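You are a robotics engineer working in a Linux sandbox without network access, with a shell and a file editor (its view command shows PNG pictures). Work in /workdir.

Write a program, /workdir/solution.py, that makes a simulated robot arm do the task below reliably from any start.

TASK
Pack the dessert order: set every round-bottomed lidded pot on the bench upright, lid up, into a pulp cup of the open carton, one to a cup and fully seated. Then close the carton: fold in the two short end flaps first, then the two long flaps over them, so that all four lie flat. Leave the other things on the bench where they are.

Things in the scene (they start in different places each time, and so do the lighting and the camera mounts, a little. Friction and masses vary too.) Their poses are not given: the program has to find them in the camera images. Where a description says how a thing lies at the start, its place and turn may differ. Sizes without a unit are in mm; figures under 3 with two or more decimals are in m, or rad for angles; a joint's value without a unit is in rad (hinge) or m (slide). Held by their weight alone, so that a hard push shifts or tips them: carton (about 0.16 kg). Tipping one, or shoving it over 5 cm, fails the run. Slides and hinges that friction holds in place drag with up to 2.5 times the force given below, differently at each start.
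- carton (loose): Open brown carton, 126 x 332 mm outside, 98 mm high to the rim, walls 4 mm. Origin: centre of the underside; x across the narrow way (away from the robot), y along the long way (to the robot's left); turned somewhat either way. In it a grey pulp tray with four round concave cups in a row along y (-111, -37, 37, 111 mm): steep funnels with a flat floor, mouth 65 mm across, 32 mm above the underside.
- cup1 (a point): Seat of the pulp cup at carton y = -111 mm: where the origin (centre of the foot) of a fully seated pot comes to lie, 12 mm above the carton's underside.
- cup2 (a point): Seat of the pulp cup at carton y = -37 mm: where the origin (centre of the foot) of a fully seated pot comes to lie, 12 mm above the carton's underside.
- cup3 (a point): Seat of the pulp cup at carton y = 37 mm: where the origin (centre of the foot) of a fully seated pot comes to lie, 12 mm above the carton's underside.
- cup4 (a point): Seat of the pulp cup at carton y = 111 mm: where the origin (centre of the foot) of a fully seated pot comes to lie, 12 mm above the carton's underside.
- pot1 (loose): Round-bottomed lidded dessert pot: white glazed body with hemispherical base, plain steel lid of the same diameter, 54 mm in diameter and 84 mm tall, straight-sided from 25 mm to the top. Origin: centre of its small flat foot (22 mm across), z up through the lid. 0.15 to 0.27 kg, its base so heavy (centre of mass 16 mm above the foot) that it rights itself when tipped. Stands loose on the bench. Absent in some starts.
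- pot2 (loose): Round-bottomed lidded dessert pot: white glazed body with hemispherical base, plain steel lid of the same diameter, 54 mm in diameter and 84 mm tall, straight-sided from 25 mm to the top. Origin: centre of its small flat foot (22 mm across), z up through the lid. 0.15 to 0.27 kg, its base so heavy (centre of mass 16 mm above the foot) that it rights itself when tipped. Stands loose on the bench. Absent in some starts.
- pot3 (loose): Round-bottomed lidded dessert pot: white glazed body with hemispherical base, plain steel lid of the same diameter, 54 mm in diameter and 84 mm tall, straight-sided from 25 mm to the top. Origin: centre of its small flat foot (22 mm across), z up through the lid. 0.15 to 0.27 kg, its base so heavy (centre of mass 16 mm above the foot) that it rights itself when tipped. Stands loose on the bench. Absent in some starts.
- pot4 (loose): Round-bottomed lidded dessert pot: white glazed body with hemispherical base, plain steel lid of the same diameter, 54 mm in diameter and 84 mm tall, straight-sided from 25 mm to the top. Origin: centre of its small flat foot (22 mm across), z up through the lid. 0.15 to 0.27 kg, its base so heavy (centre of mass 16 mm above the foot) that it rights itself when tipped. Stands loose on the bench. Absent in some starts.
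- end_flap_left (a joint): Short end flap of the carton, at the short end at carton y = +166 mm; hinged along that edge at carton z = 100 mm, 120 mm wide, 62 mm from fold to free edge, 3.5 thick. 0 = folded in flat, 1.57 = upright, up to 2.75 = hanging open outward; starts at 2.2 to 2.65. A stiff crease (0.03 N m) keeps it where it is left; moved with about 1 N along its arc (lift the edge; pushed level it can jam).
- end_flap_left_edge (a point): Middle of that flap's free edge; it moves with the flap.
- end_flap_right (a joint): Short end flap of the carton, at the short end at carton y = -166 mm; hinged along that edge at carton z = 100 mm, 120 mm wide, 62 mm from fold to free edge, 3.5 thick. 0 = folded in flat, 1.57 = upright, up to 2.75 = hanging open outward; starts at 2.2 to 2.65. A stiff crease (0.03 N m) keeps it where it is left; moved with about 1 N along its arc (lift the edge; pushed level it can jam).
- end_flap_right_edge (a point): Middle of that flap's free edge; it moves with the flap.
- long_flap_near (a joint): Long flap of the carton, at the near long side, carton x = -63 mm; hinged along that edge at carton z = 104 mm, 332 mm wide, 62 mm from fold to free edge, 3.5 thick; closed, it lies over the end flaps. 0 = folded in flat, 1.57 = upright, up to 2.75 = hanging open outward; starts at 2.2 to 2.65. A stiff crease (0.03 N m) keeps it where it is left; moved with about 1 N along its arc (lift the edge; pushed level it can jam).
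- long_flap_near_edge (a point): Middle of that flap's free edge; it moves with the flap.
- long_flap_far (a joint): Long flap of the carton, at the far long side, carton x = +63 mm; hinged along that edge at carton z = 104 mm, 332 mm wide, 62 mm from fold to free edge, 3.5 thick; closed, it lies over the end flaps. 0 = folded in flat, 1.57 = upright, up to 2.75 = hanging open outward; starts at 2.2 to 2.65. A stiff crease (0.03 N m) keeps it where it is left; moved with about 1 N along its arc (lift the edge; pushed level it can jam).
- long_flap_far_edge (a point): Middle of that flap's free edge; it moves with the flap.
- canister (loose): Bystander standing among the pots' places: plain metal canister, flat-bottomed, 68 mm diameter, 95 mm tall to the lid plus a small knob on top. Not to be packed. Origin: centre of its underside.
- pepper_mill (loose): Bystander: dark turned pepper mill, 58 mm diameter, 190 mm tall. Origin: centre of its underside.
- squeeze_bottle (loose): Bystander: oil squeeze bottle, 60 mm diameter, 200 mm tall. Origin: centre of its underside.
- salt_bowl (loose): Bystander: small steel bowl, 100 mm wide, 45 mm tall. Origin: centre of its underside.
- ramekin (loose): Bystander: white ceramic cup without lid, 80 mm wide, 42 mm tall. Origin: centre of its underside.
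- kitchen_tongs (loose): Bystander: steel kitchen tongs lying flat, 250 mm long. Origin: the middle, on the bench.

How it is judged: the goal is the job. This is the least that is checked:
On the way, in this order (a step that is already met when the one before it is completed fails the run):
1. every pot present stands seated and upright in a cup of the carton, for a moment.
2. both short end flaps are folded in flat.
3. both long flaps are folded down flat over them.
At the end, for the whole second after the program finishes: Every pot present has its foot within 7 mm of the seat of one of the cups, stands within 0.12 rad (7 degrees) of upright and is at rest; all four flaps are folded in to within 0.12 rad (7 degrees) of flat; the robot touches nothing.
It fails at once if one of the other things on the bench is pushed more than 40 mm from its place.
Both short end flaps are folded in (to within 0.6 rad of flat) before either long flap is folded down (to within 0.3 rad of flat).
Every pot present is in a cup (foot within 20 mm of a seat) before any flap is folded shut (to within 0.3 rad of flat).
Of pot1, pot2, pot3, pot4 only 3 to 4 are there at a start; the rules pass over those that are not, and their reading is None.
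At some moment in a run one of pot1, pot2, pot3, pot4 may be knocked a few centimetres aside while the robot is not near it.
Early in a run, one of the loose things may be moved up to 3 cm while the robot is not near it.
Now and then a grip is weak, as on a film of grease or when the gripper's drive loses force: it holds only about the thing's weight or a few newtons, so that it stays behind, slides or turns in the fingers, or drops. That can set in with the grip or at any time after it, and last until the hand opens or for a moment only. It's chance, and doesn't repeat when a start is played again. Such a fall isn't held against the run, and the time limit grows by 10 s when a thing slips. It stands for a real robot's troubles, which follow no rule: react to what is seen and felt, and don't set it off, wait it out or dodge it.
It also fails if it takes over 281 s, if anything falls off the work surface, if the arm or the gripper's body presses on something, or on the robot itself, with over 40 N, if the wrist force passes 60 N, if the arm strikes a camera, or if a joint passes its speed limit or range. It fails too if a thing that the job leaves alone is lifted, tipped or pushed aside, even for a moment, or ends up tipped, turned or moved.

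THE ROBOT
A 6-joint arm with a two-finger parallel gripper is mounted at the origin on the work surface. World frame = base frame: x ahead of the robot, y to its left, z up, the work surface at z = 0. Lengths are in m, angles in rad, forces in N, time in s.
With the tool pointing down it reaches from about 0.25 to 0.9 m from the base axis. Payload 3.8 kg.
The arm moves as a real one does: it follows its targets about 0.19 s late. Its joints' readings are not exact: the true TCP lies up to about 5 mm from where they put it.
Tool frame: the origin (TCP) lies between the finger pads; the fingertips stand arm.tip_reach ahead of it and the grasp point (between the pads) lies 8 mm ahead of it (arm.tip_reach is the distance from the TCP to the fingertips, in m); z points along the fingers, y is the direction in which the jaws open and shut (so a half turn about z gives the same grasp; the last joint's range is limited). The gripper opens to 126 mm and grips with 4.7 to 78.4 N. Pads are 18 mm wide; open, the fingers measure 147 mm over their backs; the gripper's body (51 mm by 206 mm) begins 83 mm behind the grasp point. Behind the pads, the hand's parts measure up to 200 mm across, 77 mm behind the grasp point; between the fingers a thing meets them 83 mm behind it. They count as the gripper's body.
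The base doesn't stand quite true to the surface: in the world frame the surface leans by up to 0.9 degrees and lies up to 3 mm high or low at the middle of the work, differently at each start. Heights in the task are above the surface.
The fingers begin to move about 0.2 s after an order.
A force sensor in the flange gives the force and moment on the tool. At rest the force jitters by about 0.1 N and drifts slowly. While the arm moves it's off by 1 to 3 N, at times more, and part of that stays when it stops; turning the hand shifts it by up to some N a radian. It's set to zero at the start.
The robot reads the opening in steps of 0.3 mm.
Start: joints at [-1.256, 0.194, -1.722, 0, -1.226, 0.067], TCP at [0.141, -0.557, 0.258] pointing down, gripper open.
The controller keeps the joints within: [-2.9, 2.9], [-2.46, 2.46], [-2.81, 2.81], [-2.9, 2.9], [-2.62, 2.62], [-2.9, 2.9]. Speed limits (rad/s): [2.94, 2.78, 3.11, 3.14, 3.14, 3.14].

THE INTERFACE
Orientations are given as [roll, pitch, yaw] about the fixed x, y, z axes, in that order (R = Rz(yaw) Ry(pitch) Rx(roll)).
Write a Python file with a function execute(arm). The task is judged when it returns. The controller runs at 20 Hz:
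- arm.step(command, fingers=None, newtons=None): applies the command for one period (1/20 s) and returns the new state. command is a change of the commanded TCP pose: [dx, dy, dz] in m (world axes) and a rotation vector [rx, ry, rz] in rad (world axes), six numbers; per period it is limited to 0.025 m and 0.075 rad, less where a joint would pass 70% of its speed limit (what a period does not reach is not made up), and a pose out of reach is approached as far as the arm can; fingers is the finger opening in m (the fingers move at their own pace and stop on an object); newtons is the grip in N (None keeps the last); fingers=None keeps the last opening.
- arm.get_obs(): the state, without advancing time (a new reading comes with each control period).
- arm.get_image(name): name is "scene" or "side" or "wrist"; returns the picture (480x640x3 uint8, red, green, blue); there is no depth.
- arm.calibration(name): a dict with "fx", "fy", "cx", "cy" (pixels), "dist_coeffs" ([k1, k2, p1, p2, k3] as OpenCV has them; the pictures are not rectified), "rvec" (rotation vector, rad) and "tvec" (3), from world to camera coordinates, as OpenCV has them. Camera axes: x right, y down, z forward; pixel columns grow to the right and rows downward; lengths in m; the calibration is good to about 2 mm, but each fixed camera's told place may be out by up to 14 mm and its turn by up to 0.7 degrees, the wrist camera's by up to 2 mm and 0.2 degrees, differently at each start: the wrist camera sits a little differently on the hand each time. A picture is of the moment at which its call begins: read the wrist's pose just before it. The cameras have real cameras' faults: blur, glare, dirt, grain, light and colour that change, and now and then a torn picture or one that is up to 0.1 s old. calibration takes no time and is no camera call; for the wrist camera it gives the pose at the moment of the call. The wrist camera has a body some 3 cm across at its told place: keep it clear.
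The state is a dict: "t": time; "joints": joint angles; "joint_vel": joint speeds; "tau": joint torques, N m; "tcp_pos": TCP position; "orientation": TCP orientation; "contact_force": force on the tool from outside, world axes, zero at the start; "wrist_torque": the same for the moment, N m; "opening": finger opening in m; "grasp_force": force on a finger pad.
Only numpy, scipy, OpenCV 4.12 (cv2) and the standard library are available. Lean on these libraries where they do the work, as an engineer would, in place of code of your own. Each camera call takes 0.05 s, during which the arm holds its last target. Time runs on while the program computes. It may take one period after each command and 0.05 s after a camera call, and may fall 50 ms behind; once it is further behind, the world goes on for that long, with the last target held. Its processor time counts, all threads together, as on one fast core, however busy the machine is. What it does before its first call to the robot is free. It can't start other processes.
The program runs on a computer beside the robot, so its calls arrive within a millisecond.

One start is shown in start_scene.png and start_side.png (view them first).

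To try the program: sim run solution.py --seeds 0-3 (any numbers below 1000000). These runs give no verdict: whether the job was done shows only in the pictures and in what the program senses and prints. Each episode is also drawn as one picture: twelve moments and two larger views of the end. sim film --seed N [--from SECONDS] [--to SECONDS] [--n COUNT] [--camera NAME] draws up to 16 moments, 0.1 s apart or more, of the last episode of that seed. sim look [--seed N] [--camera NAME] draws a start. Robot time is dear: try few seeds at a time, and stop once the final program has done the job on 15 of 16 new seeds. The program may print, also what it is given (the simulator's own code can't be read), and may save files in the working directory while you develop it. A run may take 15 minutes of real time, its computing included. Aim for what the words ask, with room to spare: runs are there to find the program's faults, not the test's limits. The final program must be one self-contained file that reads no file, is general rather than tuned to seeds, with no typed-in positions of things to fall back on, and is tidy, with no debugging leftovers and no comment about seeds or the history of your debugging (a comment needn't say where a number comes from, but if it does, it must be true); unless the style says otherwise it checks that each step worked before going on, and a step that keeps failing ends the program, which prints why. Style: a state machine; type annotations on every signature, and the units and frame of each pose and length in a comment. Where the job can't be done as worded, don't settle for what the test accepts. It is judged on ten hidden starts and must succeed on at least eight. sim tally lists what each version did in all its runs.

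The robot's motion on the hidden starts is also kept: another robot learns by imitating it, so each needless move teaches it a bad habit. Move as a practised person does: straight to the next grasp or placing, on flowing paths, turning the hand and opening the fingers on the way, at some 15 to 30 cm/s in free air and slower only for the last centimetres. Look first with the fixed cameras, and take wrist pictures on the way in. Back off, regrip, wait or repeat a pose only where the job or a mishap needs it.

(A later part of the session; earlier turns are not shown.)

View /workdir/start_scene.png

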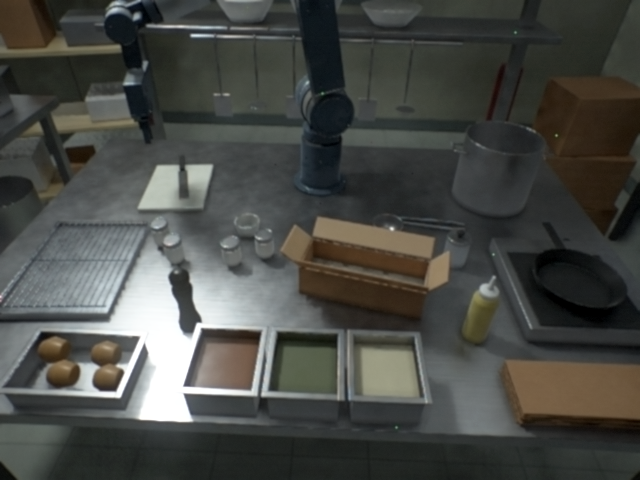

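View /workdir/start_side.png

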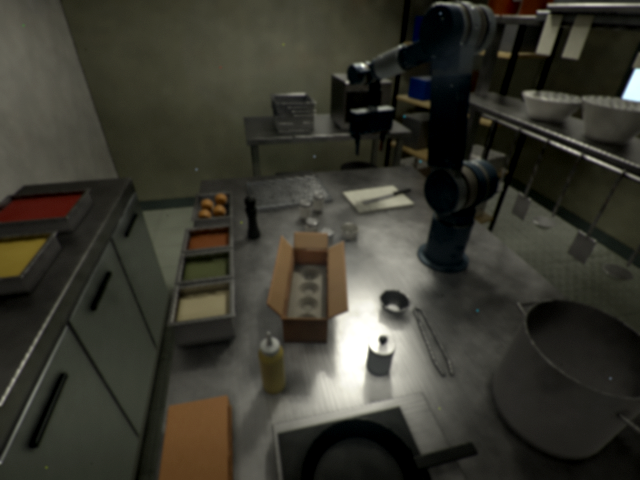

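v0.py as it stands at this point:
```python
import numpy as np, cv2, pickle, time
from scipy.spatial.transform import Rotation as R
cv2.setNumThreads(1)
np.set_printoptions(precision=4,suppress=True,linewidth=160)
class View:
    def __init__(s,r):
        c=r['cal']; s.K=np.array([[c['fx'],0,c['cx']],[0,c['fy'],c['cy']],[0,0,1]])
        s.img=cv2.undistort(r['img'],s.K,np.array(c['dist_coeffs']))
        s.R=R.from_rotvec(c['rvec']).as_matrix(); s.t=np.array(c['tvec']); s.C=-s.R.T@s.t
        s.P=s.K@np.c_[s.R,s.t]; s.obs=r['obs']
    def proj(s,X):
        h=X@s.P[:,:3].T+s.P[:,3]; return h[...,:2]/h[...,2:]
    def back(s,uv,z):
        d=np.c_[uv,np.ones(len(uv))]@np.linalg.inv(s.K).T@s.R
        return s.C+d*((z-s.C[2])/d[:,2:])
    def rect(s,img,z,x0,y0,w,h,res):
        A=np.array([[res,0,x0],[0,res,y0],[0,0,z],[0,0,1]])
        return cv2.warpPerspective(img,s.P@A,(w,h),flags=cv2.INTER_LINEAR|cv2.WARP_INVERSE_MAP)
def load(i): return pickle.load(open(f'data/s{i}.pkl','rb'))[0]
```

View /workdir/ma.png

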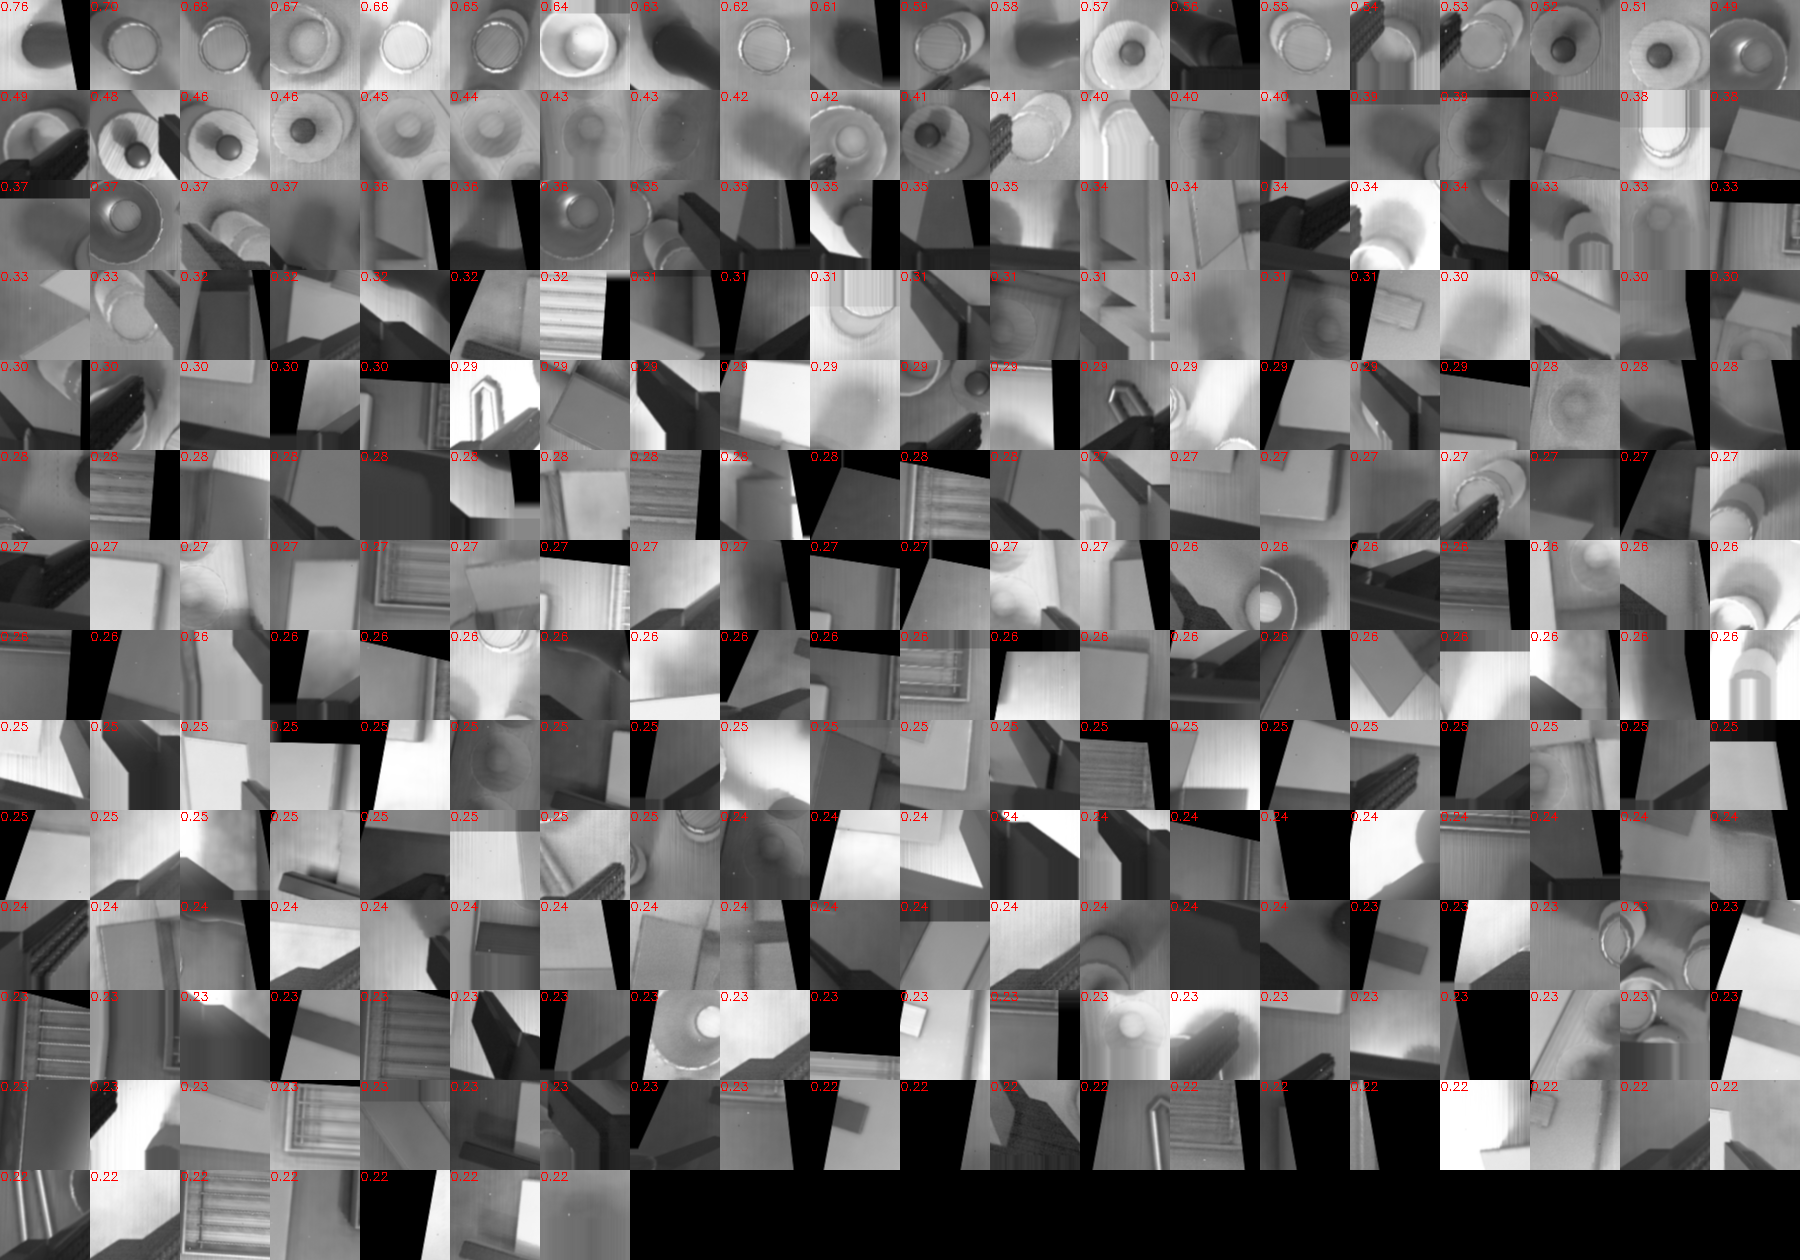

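```bash
cd /workdir; cat > t2.py <<'E'
from v0 import *
yy,xx=np.mgrid[-32:33,-32:33]; rr=np.hypot(xx,yy); th=np.arctan2(yy,xx)
w=np.exp(-((rr-24.5)/2.5)**4); w/=w.sum()
kc,ks=(w*np.cos(2*th)).astype('f4'),(w*np.sin(2*th)).astype('f4')
crops=[];prof=[]
for i in range(8):
  for r in load(i)[9:16:3]:
    v=View(r)
    c=v.back(np.array([[0,0],[639,0],[0,355],[639,355]]),.084); lo=c.min(0); sz=((c.max(0)-lo)/.001).astype(int)
    g=cv2.cvtColor(v.img,cv2.COLOR_RGB2GRAY)
    a=v.rect(g,.084,lo[0],lo[1],sz[0],sz[1],.001)
    l=cv2.GaussianBlur(np.log(a.astype('f4')+20),(0,0),.7)
    gx,gy=cv2.Sobel(l,-1,1,0,scale=1/8),cv2.Sobel(l,-1,0,1,scale=1/8)
    d=gx*gx+gy*gy+.03**2
    S=cv2.filter2D((gx*gx-gy*gy)/d,-1,kc)+cv2.filter2D(2*gx*gy/d,-1,ks)
    pk=np.argwhere((S==cv2.dilate(S,np.ones((31,31))))&(S>.36))
    for y,x in pk:
        p=v.rect(v.img,.084,lo[0]+x*.001-.036,lo[1]+y*.001-.036,180,180,.0004)[:,:,::-1].copy()
        q=cv2.warpPolar(p.mean(2).astype('f4'),(90,90),(90,90),90,cv2.INTER_LINEAR)
        pr=np.median(q,0); pr=pr/pr[:30].mean()
        cv2.polylines(p,[np.c_[90+np.arange(90),np.clip(180-pr*70,0,179)].astype('i4')],False,(0,255,0))
        cv2.putText(p,'%.2f %.1f'%(S[y,x],.4*(45+pr[45:70].argmin())),(0,10),0,.4,(0,0,255)); crops.append(p)
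cs=crops[:60];cs+=[cs[0]*0]*(-len(cs)%10)
cv2.imwrite('ma.png',np.vstack([np.hstack(cs[k:k+10]) for k in range(0,len(cs),10)]))
E
python3 t2.py
```

View /workdir/ma.png

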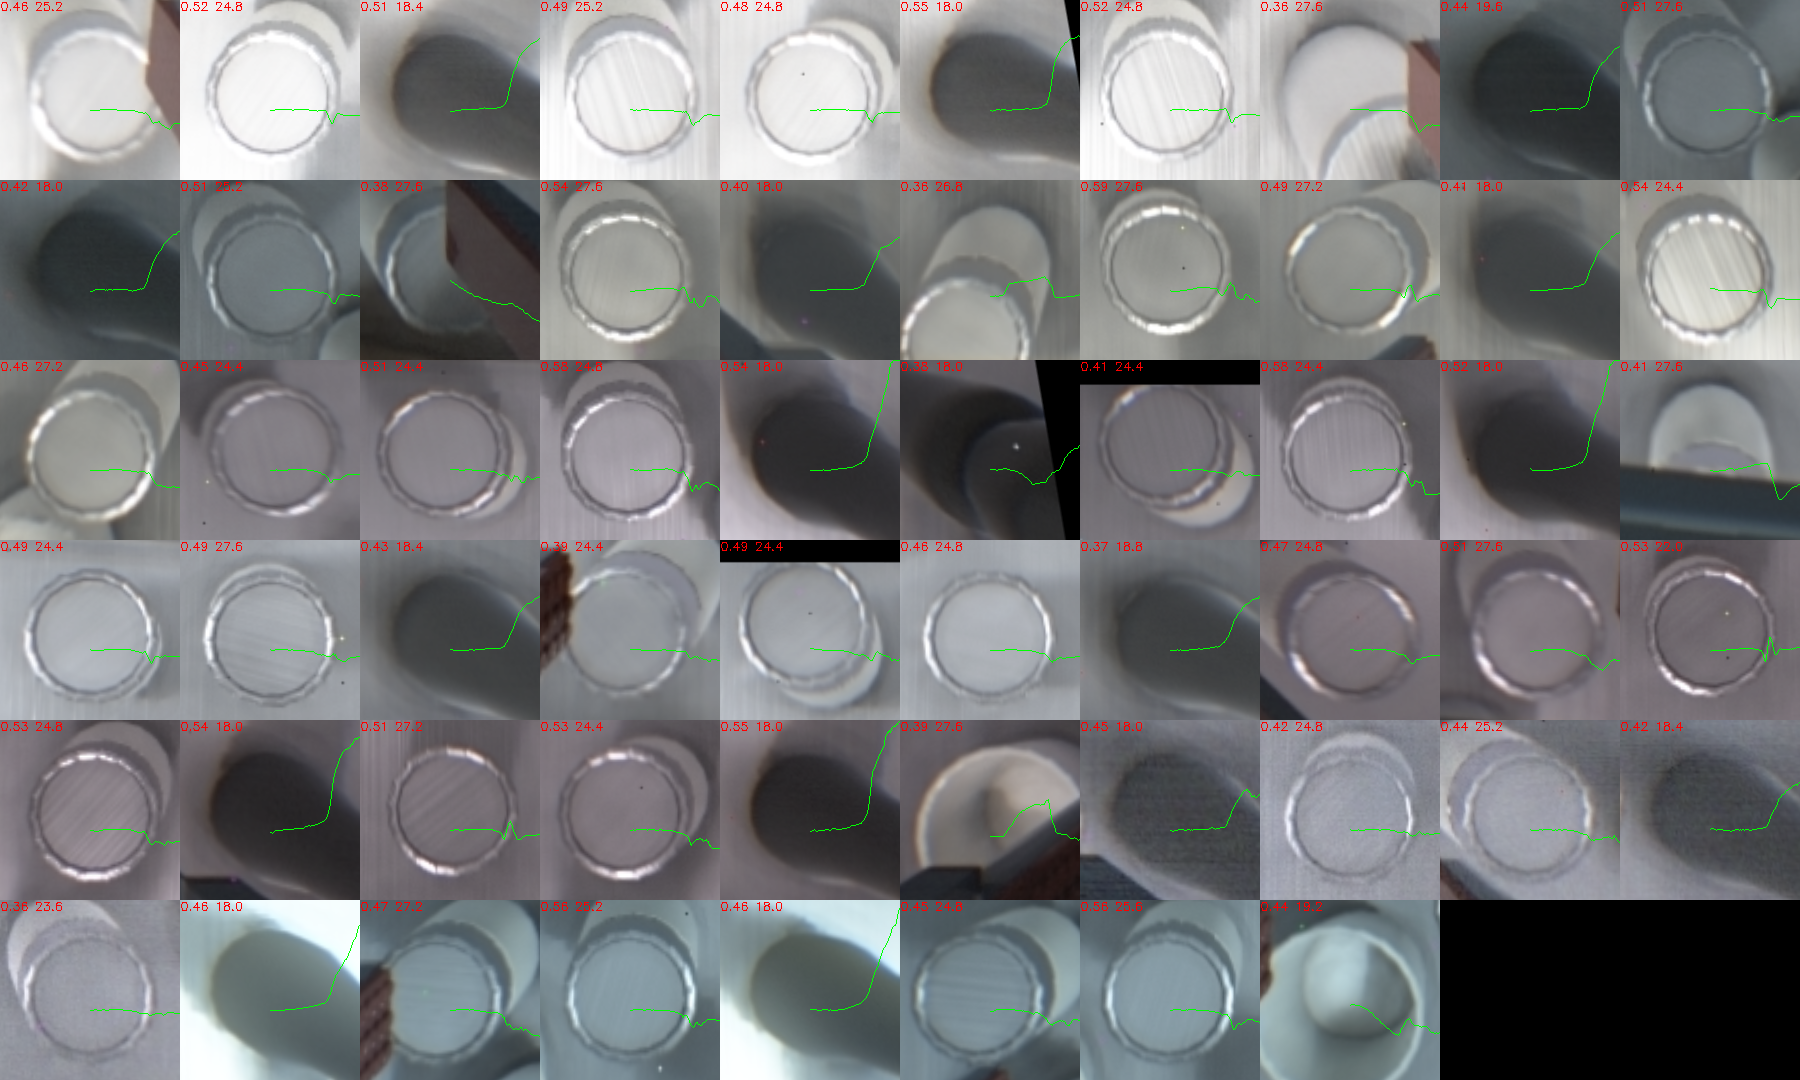

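```bash
cd /workdir; cat > part1.py <<'E'
"""Pack the dessert pots into the carton and fold its four flaps shut.

Units: m, rad, N and s; picture coordinates are pixels (px). Frames:
  world   the robot's base: x ahead, y left, z up.
  carton  origin in the middle of its underside: x across, y along, z up.
  tool    origin at the TCP: z along the fingers, y along the jaws' travel.
The tool always points down, so its pose is a world position and a yaw about world z.
"""
from __future__ import annotations

from collections import deque
from dataclasses import dataclass, field
from enum import Enum, auto
from functools import lru_cache, partial
from typing import Any, Callable

import cv2
import numpy as np
from scipy.spatial.transform import Rotation

cv2.setNumThreads(1)
Array = np.ndarray

# Things on the bench: sizes in m, heights above the bench.
POT_RADIUS, POT_HEIGHT = 0.027, 0.084
LID_GROOVE = 0.0235                      # radius of the dark line inside a lid's rim
CANISTER_RADIUS, CANISTER_HEIGHT = 0.034, 0.095
KNOB_RADIUS, KNOB_HEIGHT = 0.009, 0.105  # the canister's knob, and the height of its middle
TALL_RADIUS, TALL_HEIGHT = 0.030, 0.200  # covers both the mill and the bottle
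FEWEST_POTS, MOST_POTS = 3, 4

# The carton: m, carton frame.
CARTON_HALF = np.array([0.063, 0.166])
RIM_HEIGHT, SEAT_HEIGHT = 0.098, 0.012
CUP_Y = (-0.111, -0.037, 0.037, 0.111)
FLAP_LENGTH, FLAP_THICKNESS = 0.062, 0.0035
FLAP_OPEN = 2.42                         # rad, middle of the range the flaps start in

# The robot: m; reach is measured from the base axis, the rest is in the tool frame.
REACH = (0.25, 0.90)
TIP_AHEAD = 0.019
PAD_HALF_WIDTH, FINGER_THICKNESS = 0.009, 0.0105
BODY_HALF = np.array([0.0255, 0.103])
BODY_BEHIND = 0.069                      # the lowest of the hand's wide parts
BODY_ROW = 356                           # px: the hand hides the wrist picture below this row


@dataclass(frozen=True)
class Flap:
    """A flap's hinge; lengths in m, carton frame."""
    name: str
    outward: tuple[float, float]         # level unit vector from the carton's middle
    offset: float                        # of the hinge along `outward`
    height: float                        # of the hinge
    half_width: float


FLAPS = (Flap("right end flap", (0.0, -1.0), 0.166, 0.100, 0.060),
         Flap("left end flap", (0.0, 1.0), 0.166, 0.100, 0.060),
         Flap("near long flap", (-1.0, 0.0), 0.063, 0.104, 0.166),
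         Flap("far long flap", (1.0, 0.0), 0.063, 0.104, 0.166))


def turn(yaw: float) -> Array:
    """Rotation matrix (3 x 3) for `yaw` rad about z."""
    c, s = np.cos(yaw), np.sin(yaw)
    return np.array([[c, -s, 0.0], [s, c, 0.0], [0.0, 0.0, 1.0]])


def wrap(angle: Any) -> Any:
    """The same angle (rad) within -pi..pi."""
    return (angle + np.pi) % (2 * np.pi) - np.pi


def circle(count: int) -> Array:
    """`count` unit vectors (count x 2), evenly spread."""
    angles = np.arange(count) * 2 * np.pi / count
    return np.c_[np.cos(angles), np.sin(angles)]


def lift(xy: Array, z: Any) -> Array:
    """Points (... x 2) with the height z appended; m."""
    return np.concatenate([xy, np.broadcast_to(z, xy.shape[:-1])[..., None]], axis=-1)


def gap(a: Array, b: Array) -> float:
    """Level distance (m) between two points of one frame."""
    return float(np.hypot(a[0] - b[0], a[1] - b[1]))


# ---------------------------------------------------------------- pictures

@lru_cache(maxsize=None)
def undistortion(matrix: tuple[float, ...], lens: tuple[float, ...]) -> tuple[Array, Array]:
    """Lookup tables that turn a camera's pictures into pinhole pictures."""
    k = np.reshape(matrix, (3, 3))
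    return cv2.initUndistortRectifyMap(k, np.array(lens), None, k, (640, 480), cv2.CV_16SC2)


def sample(image: Array, pixels: Array) -> Array:
    """Values of a one-channel float picture at `pixels` (... x 2, px); 0 outside it."""
    grid = pixels.reshape(-1, pixels.shape[-2], 2).astype(np.float32)
    return cv2.remap(image, grid, None, cv2.INTER_LINEAR).reshape(pixels.shape[:-1])


def peaks(score: Array, floor: float, spacing: int) -> Array:
    """(row, column) of the local maxima of a map that exceed `floor`, best first."""
    tops = (score >= cv2.dilate(score, np.ones((spacing, spacing), np.uint8))) & (score > floor)
    return np.argwhere(tops)[np.argsort(-score[tops])]


def edge_field(shade: Array, faint: float) -> tuple[Array, Array]:
    """Cosine and sine of twice the gradient's direction, fading out below `faint` per px."""
    gx = cv2.Sobel(shade, -1, 1, 0, scale=1 / 8)
    gy = cv2.Sobel(shade, -1, 0, 1, scale=1 / 8)
    power = gx * gx + gy * gy + faint ** 2
    return (gx * gx - gy * gy) / power, 2 * gx * gy / power


class View:
    """An undistorted picture with its camera's pose in the world frame."""

    def __init__(self, image: Array, calibration: dict[str, Any], time: float) -> None:
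        k = np.array([[calibration["fx"], 0, calibration["cx"]],
                      [0, calibration["fy"], calibration["cy"]], [0, 0, 1.0]])
        rotation = Rotation.from_rotvec(calibration["rvec"]).as_matrix()
        tables = undistortion(tuple(k.flat), tuple(calibration["dist_coeffs"]))
        rgb = cv2.remap(image, *tables, cv2.INTER_LINEAR).astype(np.float32)
        self.time = time                                             # s
        self.eye = -rotation.T @ calibration["tvec"]                 # m, world
        self.matrix = k @ np.c_[rotation, calibration["tvec"]]       # world m to px
        self.shade = np.log(cv2.cvtColor(rgb, cv2.COLOR_RGB2GRAY) + 20)
        red, green, blue = (np.log(c + 12) for c in cv2.split(cv2.GaussianBlur(rgb, (0, 0), 1.0)))
        self.warmth, self.redness = red - blue, red - green
        for chroma in (self.warmth, self.redness):                   # the bench is grey
            chroma -= np.percentile(chroma[:BODY_ROW:8, ::8], 35)
        self.clear = np.ones(self.shade.shape, np.float32)           # 0 where the hand is

    def project(self, points: Array) -> Array:
        """Pixels (... x 2) of world points (... x 3, m)."""
        h = points @ self.matrix[:, :3].T + self.matrix[:, 3]
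        return h[..., :2] / np.maximum(h[..., 2:], 1e-3)

    def on_level(self, pixels: Array, z: float) -> Array:
        """World points (n x 3, m) where the pixels' rays reach the height z."""
        rays = np.linalg.solve(self.matrix[:, :3], lift(pixels, 1.0).T).T
        return self.eye + rays * (z - self.eye[2]) / rays[:, 2:]

    def hide(self, points: Array) -> None:
        """Mark what lies behind the hull of world points (n x 3, m) as not seen."""
        cv2.fillConvexPoly(self.clear, cv2.convexHull(self.project(points).astype(np.int32)), 0)

    def sees(self, points: Array) -> Array:
        """Whether world points (... x 3, m) are in the picture and not behind the hand."""
        return sample(self.clear, self.project(points)) > 0.99

    def mask_hand(self, tcp: Array, axes: Array, opening: float) -> None:
        """Hide the gripper; `tcp` (m) and `axes` (3 x 3) are the tool's pose in the world."""
        self.clear[BODY_ROW:] = 0
        pad = [(x, y, z) for x in (-0.011, 0.011) for y in (-0.002, 0.012) for z in (0.021, -0.03)]
        root = [(x, y, z) for x in (-0.013, 0.013)
                for y, z in ((0, -0.025), (0.02, -0.025), (0, -0.07), (0.04, -0.07))]
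        for part in (pad, root):
            for side in (-1, 1):
                self.hide(tcp + ((np.array(part) + (0, opening / 2, 0)) * (1, side, 1)) @ axes.T)


# ---------------------------------------------------------------- lids, canister, tall things

@dataclass
class Sighting:
    """A round top in one wrist picture; m, world frame."""
    eye: Array                           # the camera
    centre: Array                        # placed along its ray by its apparent size
    time: float                          # s
    score: float

    def at_height(self, z: float) -> Array:
        """The point (m, world) of the ray at height z."""
        return self.eye + (self.centre - self.eye) * (z - self.eye[2]) / (self.centre[2] - self.eye[2])


RAYS = circle(64)
RING_STEP = 0.0004                       # m between the radii that are sampled


def trace_ring(view: View, guess: Array, radius: float, play: float, groove: bool) -> Sighting | None:
    """Fit a level circle (a dark groove, or else any edge) within `play` m of `guess` (m, world)."""
    span = round(1.5 * play / RING_STEP) + 8
    radii = radius + np.arange(-span, span + 1) * RING_STEP
    points = lift(guess[:2] + RAYS[:, None] * radii[:, None], guess[2])
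    pixels = view.project(points)
    seen = sample(view.clear, pixels)[:, span - 8:span + 9].min(axis=1) > 0.99
    if seen.mean() < 0.6:
        return None
    rays, shade = RAYS[seen], sample(view.shade, pixels)[seen]
    inner, outer = np.roll(shade, 4, axis=1), np.roll(shade, -4, axis=1)
    depth = np.minimum(inner, outer) - shade if groove else np.abs(inner - outer) - 0.03
    depth[:, :4] = depth[:, -4:] = 0
    evidence = np.tanh(np.maximum(depth, 0) / 0.03)

    reach = play / RING_STEP
    shifts = np.arange(-reach, reach + 0.1, 1.5)
    trials = np.stack(np.meshgrid(shifts, shifts, np.arange(-4.5, 4.6, 1.5)), -1).reshape(-1, 3)
    design, rows = lift(rays, 1.0), np.arange(len(rays))
    columns = np.clip(np.rint(trials @ design.T).astype(int) + span, 0, 2 * span)
    fit = trials[evidence[rows, columns].mean(axis=1).argmax()]
    offsets = np.arange(-span, span + 1)
    for _ in range(3):
        weight = evidence * np.exp(-0.5 * ((offsets - (design @ fit)[:, None]) / 2) ** 2)
        total = weight.sum(axis=1) + 1e-6
        root = np.sqrt(total)
        fit = np.linalg.lstsq(design * root[:, None], weight @ offsets / root, rcond=None)[0]
    columns = np.clip(np.rint(design @ fit).astype(int) + span, 0, 2 * span)
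    centre = guess + lift(fit[:2] * RING_STEP, 0.0)
    centre = view.eye + (centre - view.eye) * radius / (radius + fit[2] * RING_STEP)
    return Sighting(view.eye, centre, view.time, float(evidence[rows, columns].mean()))


def ring_kernels(radius: float) -> tuple[Array, Array]:
    """Filters that make `edge_field` respond to a circle of `radius` px."""
    y, x = np.mgrid[-30:31, -30:31]
    band = np.exp(-((np.hypot(x, y) - radius) / 2.5) ** 4)
    phase = band / band.sum() * np.exp(2j * np.arctan2(y, x))
    return phase.real.astype(np.float32), phase.imag.astype(np.float32)


PLAN_STEP = 0.0011                       # m per px of a picture redrawn as a plan
LID_KERNELS = ring_kernels(0.0245 / PLAN_STEP)
LID_SCORE = 0.55


def find_tops(view: View) -> tuple[list[Sighting], list[Sighting]]:
    """The pots' lids and the canister's lid in a wrist picture."""
    corners = view.on_level(np.array([[0, 0], [640, 0], [0, BODY_ROW], [640, BODY_ROW]]), POT_HEIGHT)
    ahead = corners[1] - corners[0]
    axes = turn(np.arctan2(ahead[1], ahead[0]))
    low, high = (corners @ axes).min(axis=0), (corners @ axes).max(axis=0)
    to_world = np.c_[axes[:, :2] * PLAN_STEP, axes @ low]            # plan px to world m
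    warp = partial(cv2.warpPerspective, M=view.matrix @ np.r_[to_world, [[0, 0, 1]]],
                   dsize=tuple(((high - low)[:2] / PLAN_STEP).astype(int) + 1),
                   flags=cv2.INTER_LINEAR | cv2.WARP_INVERSE_MAP)
    plan = cv2.GaussianBlur(warp(view.shade), (0, 0), 0.6)
    clear = cv2.erode(warp(view.clear), np.ones((5, 5), np.uint8))

    score = sum(cv2.filter2D(part * clear, -1, kernel, borderType=cv2.BORDER_CONSTANT)
                for part, kernel in zip(edge_field(plan, 0.02), LID_KERNELS))
    lids = [trace_ring(view, to_world @ (column, row, 1), LID_GROOVE, 0.003, True)
            for row, column in peaks(score, 0.25, 25)[:8]]

    around = cv2.erode(cv2.blur(plan, (5, 5)), cv2.circle(np.zeros((31, 31), np.uint8), (15, 15), 14, 1))
    canisters = []
    for row, column in peaks((around - cv2.blur(plan, (9, 9))) * clear, 0.1, 25)[:2]:
        knob = Sighting(view.eye, to_world @ (column, row, 1), view.time, 0.0).at_height(KNOB_HEIGHT)
        canisters.append(trace_ring(view, lift(knob[:2], CANISTER_HEIGHT), CANISTER_RADIUS, 0.005, False))
    return ([lid for lid in lids if lid and lid.score > LID_SCORE],
            [top for top in canisters if top and top.score > LID_SCORE])
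E
cat > off.py <<'E'
import pickle,time,numpy as np,cv2
from scipy.spatial.transform import Rotation
np.set_printoptions(precision=4,suppress=True,linewidth=170)
def load(i): return pickle.load(open(f'data/s{i}.pkl','rb'))[0]
def mk(S,r):
    v=S.View(r['img'],r['cal'],r['obs']['t']); o=r['obs']
    if r['name']=='wrist': v.mask_hand(np.array(o['tcp_pos']),Rotation.from_euler('xyz',o['orientation']).as_matrix(),o['opening'])
    return v
def sheet(cs,n,f='ma.png'):
    cs=list(cs)+[cs[0]*0]*(-len(cs)%n); cv2.imwrite(f,np.vstack([np.hstack(cs[k:k+n]) for k in range(0,len(cs),n)]))
E
cat > t3.py <<'E'
from off import *
import part1 as S
S.LID_SCORE=.3
T=[];GT={}
for i in range(8):
  cl=[[],[]]
  for r in load(i)[4:]:
    t=time.process_time(); v=mk(S,r); t1=time.process_time(); res=S.find_tops(v); T.append((t1-t,time.process_time()-t1))
    for k in (0,1):
      for s in res[k]:
        p=s.at_height((.084,.095)[k])
        for c in cl[k]:
            if S.gap(c[0][0],p)<.02: c.append((p,s));break
        else: cl[k].append([(p,s)])
  for k in (0,1):
    for c in cl[k]:
        P=np.array([a for a,b in c]); sc=[b.score for a,b in c]
        if max(sc)>.4: print(i,'LC'[k],np.median(P,0)[:2],P.std(0)[:2],'z %.4f+-%.4f'%(np.median([b.centre[2] for a,b in c]),np.std([b.centre[2] for a,b in c])),' '.join('%d'%(s*100) for s in sc))
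print(np.mean(T,0),np.max(T,0))
r=load(0)[12];v=mk(S,r); im=r['img'][:,:,::-1].copy(); im[v.clear<.5,1]+=60; cv2.imwrite('ma.png',im)
E
python3 t3.py
```

View /workdir/ma.png

```text
0 L [ 0.4298 -0.3391] [0.0008 0.0009] z 0.0634+-0.0112 55 53 71 79 79 77 77 85 83 82 54
0 L [ 0.515  -0.2782] [0.0007 0.0004] z 0.0638+-0.0014 61 71 77 76 77 90 84 80 69
0 L [ 0.5893 -0.2545] [0.0005 0.0059] z 0.1219+-0.0103 50 42 39 44 35 35
0 L [ 0.4313 -0.2119] [0.0015 0.0031] z 0.0691+-0.0166 31 79 78 73 73 71 54
0 L [ 0.3625 -0.2203] [0.0003 0.0058] z 0.0609+-0.0001 47 43
0 L [ 0.3689 -0.1918] [0.0028 0.0074] z 0.1176+-0.0259 48 30 42
0 C [ 0.6504 -0.5164] [0. 0.] z 0.0996+-0.0000 42
0 C [ 0.6094 -0.2166] [0.0011 0.    ] z 0.0973+-0.0076 80 86
1 L [ 0.5592 -0.2942] [0.0009 0.0006] z 0.0646+-0.0022 88 74 83 81 81 89 90 82 77
1 L [ 0.6174 -0.2353] [0.0008 0.0011] z 0.0623+-0.0183 98 96 37 74 56
1 L [ 0.3907 -0.1653] [0.0002 0.006 ] z 0.0631+-0.0008 54 64
1 L [ 0.3915 -0.1438] [0.0007 0.0042] z 0.0672+-0.0019 58 55 53 42
1 L [0.3742 0.3182] [0.0001 0.0004] z 0.0670+-0.0020 59 84 95
1 C [ 0.4471 -0.2793] [0.0003 0.0006] z 0.1102+-0.0127 88 85 87 86 84
1 C [0.7653 0.0537] [0.     0.0011] z 0.1157+-0.0002 42 41
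2 L [ 0.3207 -0.2987] [0.0006 0.0039] z 0.0595+-0.0074 30 69 70 84 87 79
2 L [ 0.5243 -0.3353] [0.0005 0.0048] z 0.0565+-0.0169 63 76 83 77 77 82 83 80 48
2 L [ 0.566  -0.2375] [0.0012 0.0054] z 0.0615+-0.0163 32 49 33 72 84 83 74 72 77
2 L [ 0.4082 -0.2535] [0.0005 0.0006] z 0.1045+-0.0010 47 39 40
2 L [ 0.3955 -0.2212] [0.0004 0.0022] z 0.0602+-0.0117 54 94 85 76 76 34
2 L [ 0.3835 -0.15  ] [0.002  0.0082] z 0.0863+-0.0328 33 49
2 C [0.7719 0.0516] [0. 0.] z 0.0945+-0.0000 44
3 L [ 0.4058 -0.4801] [0.0012 0.0021] z 0.0577+-0.0090 67 63 68 65 74 77 84 85 82 58
3 L [ 0.5083 -0.3393] [0.0017 0.0042] z 0.0583+-0.0163 53 72 81 88 79 78 85 84 82 47
3 L [ 0.7752 -0.2907] [0.0002 0.0006] z 0.1123+-0.0004 43 45
3 L [ 0.3862 -0.1972] [0.0005 0.0031] z 0.0788+-0.0296 42 42
3 L [ 0.3862 -0.1681] [0.0003 0.0064] z 0.0589+-0.0015 52 49
3 L [ 0.3873 -0.1451] [0.0012 0.0053] z 0.0638+-0.0242 43 42 37 35
3 C [ 0.3395 -0.5289] [0. 0.] z 0.0828+-0.0000 40
3 C [ 0.5883 -0.2858] [0.0002 0.0005] z 0.0981+-0.0026 98 97 96 99
3 C [ 0.3863 -0.131 ] [0.0006 0.0008] z 0.0806+-0.0065 46 43
3 C [0.3762 0.3353] [0.0004 0.0012] z 0.1076+-0.0052 42 38
4 L [ 0.4409 -0.4769] [0.0017 0.0008] z 0.0680+-0.0151 65 67 54 75 83 86 90 73 58
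4 L [ 0.4901 -0.3995] [0.0017 0.0036] z 0.0668+-0.0174 63 38 76 80 62 85 91 86 93 92 52
4 L [ 0.3412 -0.2716] [0.0079 0.008 ] z 0.0692+-0.0221 61 59 47 84 81 54 54
4 L [ 0.663  -0.2404] [0.0024 0.0005] z 0.0688+-0.0165 78 81 85 42 51
4 L [ 0.6381 -0.2576] [0.0001 0.0004] z 0.1007+-0.0005 43 46
4 L [ 0.3571 -0.1694] [0.0001 0.006 ] z 0.0643+-0.0038 58 58
4 L [ 0.3578 -0.1482] [0.0005 0.0042] z 0.0707+-0.0004 66 58 57 42
4 L [0.4044 0.3746] [0. 0.] z 0.1448+-0.0000 54
5 L [ 0.5113 -0.3927] [0.0023 0.0019] z 0.0540+-0.0163 69 40 70 81 81 82 81 80 88 87 99
5 L [ 0.4188 -0.34  ] [0.0005 0.0025] z 0.0558+-0.0196 47 60 74 83 84 81 78 85 88 70 63
5 L [ 0.4162 -0.2606] [0. 0.] z 0.1046+-0.0000 46
5 L [ 0.3248 -0.2551] [0.0002 0.0079] z 0.0502+-0.0019 44 43 46
5 L [ 0.6067 -0.2245] [0.0004 0.0011] z 0.0579+-0.0018 87 79 72 80
5 L [ 0.3271 -0.2238] [0.0027 0.0073] z 0.0816+-0.0317 34 45
5 L [ 0.5968 -0.2077] [0. 0.] z 0.1129+-0.0000 47
5 L [ 0.418  -0.2105] [0. 0.] z 0.1015+-0.0000 43
5 L [0.376  0.3591] [0.0009 0.0016] z 0.0950+-0.0184 60 63
5 C [ 0.4002 -0.2546] [0. 0.] z 0.0727+-0.0000 48
6 L [ 0.4789 -0.3216] [0.0017 0.0027] z 0.0677+-0.0165 48 33 36 83 31 75 93 97 85 62
6 L [ 0.6307 -0.3133] [0.0061 0.0057] z 0.0841+-0.0096 34 57 41
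6 L [ 0.5624 -0.2775] [0.0023 0.0042] z 0.0669+-0.0141 64 65 77 74 78 86 86 62 63 53
6 L [ 0.6546 -0.2917] [0.0006 0.0003] z 0.0639+-0.0018 70 84 81 77 64
6 L [ 0.6316 -0.3001] [0.0006 0.0029] z 0.1077+-0.0024 44 41 43
6 L [ 0.3412 -0.165 ] [0.0002 0.006 ] z 0.0804+-0.0055 35 46
6 L [0.3502 0.2825] [0.     0.0001] z 0.0707+-0.0009 78 85
6 C [ 0.4002 -0.3928] [0.0009 0.0009] z 0.0944+-0.0062 70 63 81 89 96 91 92 88
6 C [0.771  0.0553] [0.    0.001] z 0.0739+-0.0001 47 51
7 L [ 0.3445 -0.3351] [0. 0.] z 0.1098+-0.0000 55
7 L [ 0.3445 -0.3028] [0.0023 0.0016] z 0.0893+-0.0231 69 67 46 39 43 37 81 83 75 56
7 L [ 0.4486 -0.2741] [0.0012 0.0015] z 0.0624+-0.0129 72 78 78 76 75 90 87 83 78 76
7 L [ 0.3929 -0.2393] [0.0032 0.0049] z 0.0679+-0.0024 30 49 43 41
7 L [ 0.5412 -0.1828] [0.0012 0.0022] z 0.0637+-0.0108 30 66 71 77 49 94 97
7 L [ 0.3954 -0.2213] [0.0002 0.0057] z 0.0585+-0.0004 45 40
7 L [ 0.402  -0.1903] [0.0027 0.0078] z 0.1154+-0.0295 45 39 51
7 C [ 0.6042 -0.3834] [0.0011 0.0015] z 0.1085+-0.0083 71 85 93 94 91 88
7 C [ 0.5152 -0.2415] [0. 0.] z 0.0903+-0.0000 41
7 C [ 0.4011 -0.2693] [0. 0.] z 0.0725+-0.0000 49
[0.0048 0.0165] [0.0469 0.0644]
```

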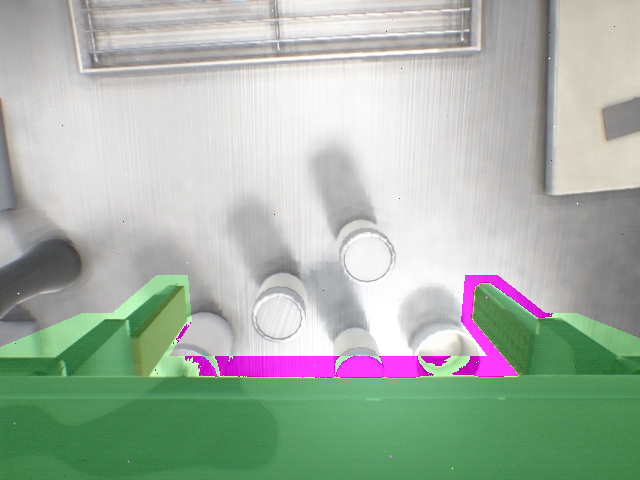

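```bash
cd /workdir; sed -i 's/LID_GROOVE = 0.0235 /LID_GROOVE = 0.0222 /; s/np.arange(-4.5, 4.6, 1.5)/np.arange(-3, 3.1, 1.5)/' part1.py
cat > t3.py <<'E'
from off import *
import part1 as S
S.LID_SCORE=.3
def feats(v,s,k):
    c=s.centre
    sh=S.sample(v.shade,v.project(S.lift(c[:2]+S.RAYS[:,None]*np.arange(0,.045,.0005)[:,None],c[2])))
    seen=v.sees(S.lift(c[:2]+S.RAYS*.027,c[2])); sh=sh[seen]
    inn=sh[:,8:38].mean(1)
    bead=sh[:,46:52].max(1)-np.maximum(sh[:,42:47].min(1),sh[:,51:58].min(1))
    return np.std(inn),np.median(bead),np.median(sh[:,36:40])-np.median(sh[:,:12])
rows=[]
for i in range(8):
  for r in load(i)[4:]:
    v=mk(S,r); res=S.find_tops(v)
    for k in (0,1):
      for s in res[k]:
        if s.score<.45: continue
        p=s.at_height(.084); A=np.array([[.0007,0,p[0]-.035],[0,.0007,p[1]-.035],[0,0,.084],[0,0,1]])
        c=cv2.warpPerspective(np.exp(v.shade)-20,v.matrix@A,(100,100),flags=17).clip(0,255).astype('u1'); c=cv2.cvtColor(c,8)
        f=feats(v,s,k)
        cv2.putText(c,'%s%d z%d'%('LC'[k],s.score*100,s.centre[2]*1000),(0,10),0,.4,(0,0,255));cv2.putText(c,'%d %d %d'%tuple(100*x for x in f),(0,96),0,.4,(0,0,255))
        rows.append((k,s.score,c))
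rows.sort(key=lambda r:r[:2])
L=[r[2] for r in rows if r[0]==0]; sheet(L[:110]+L[110::5]+[r[2] for r in rows if r[0]==1],19)
E
python3 t3.py
```

View /workdir/ma.png

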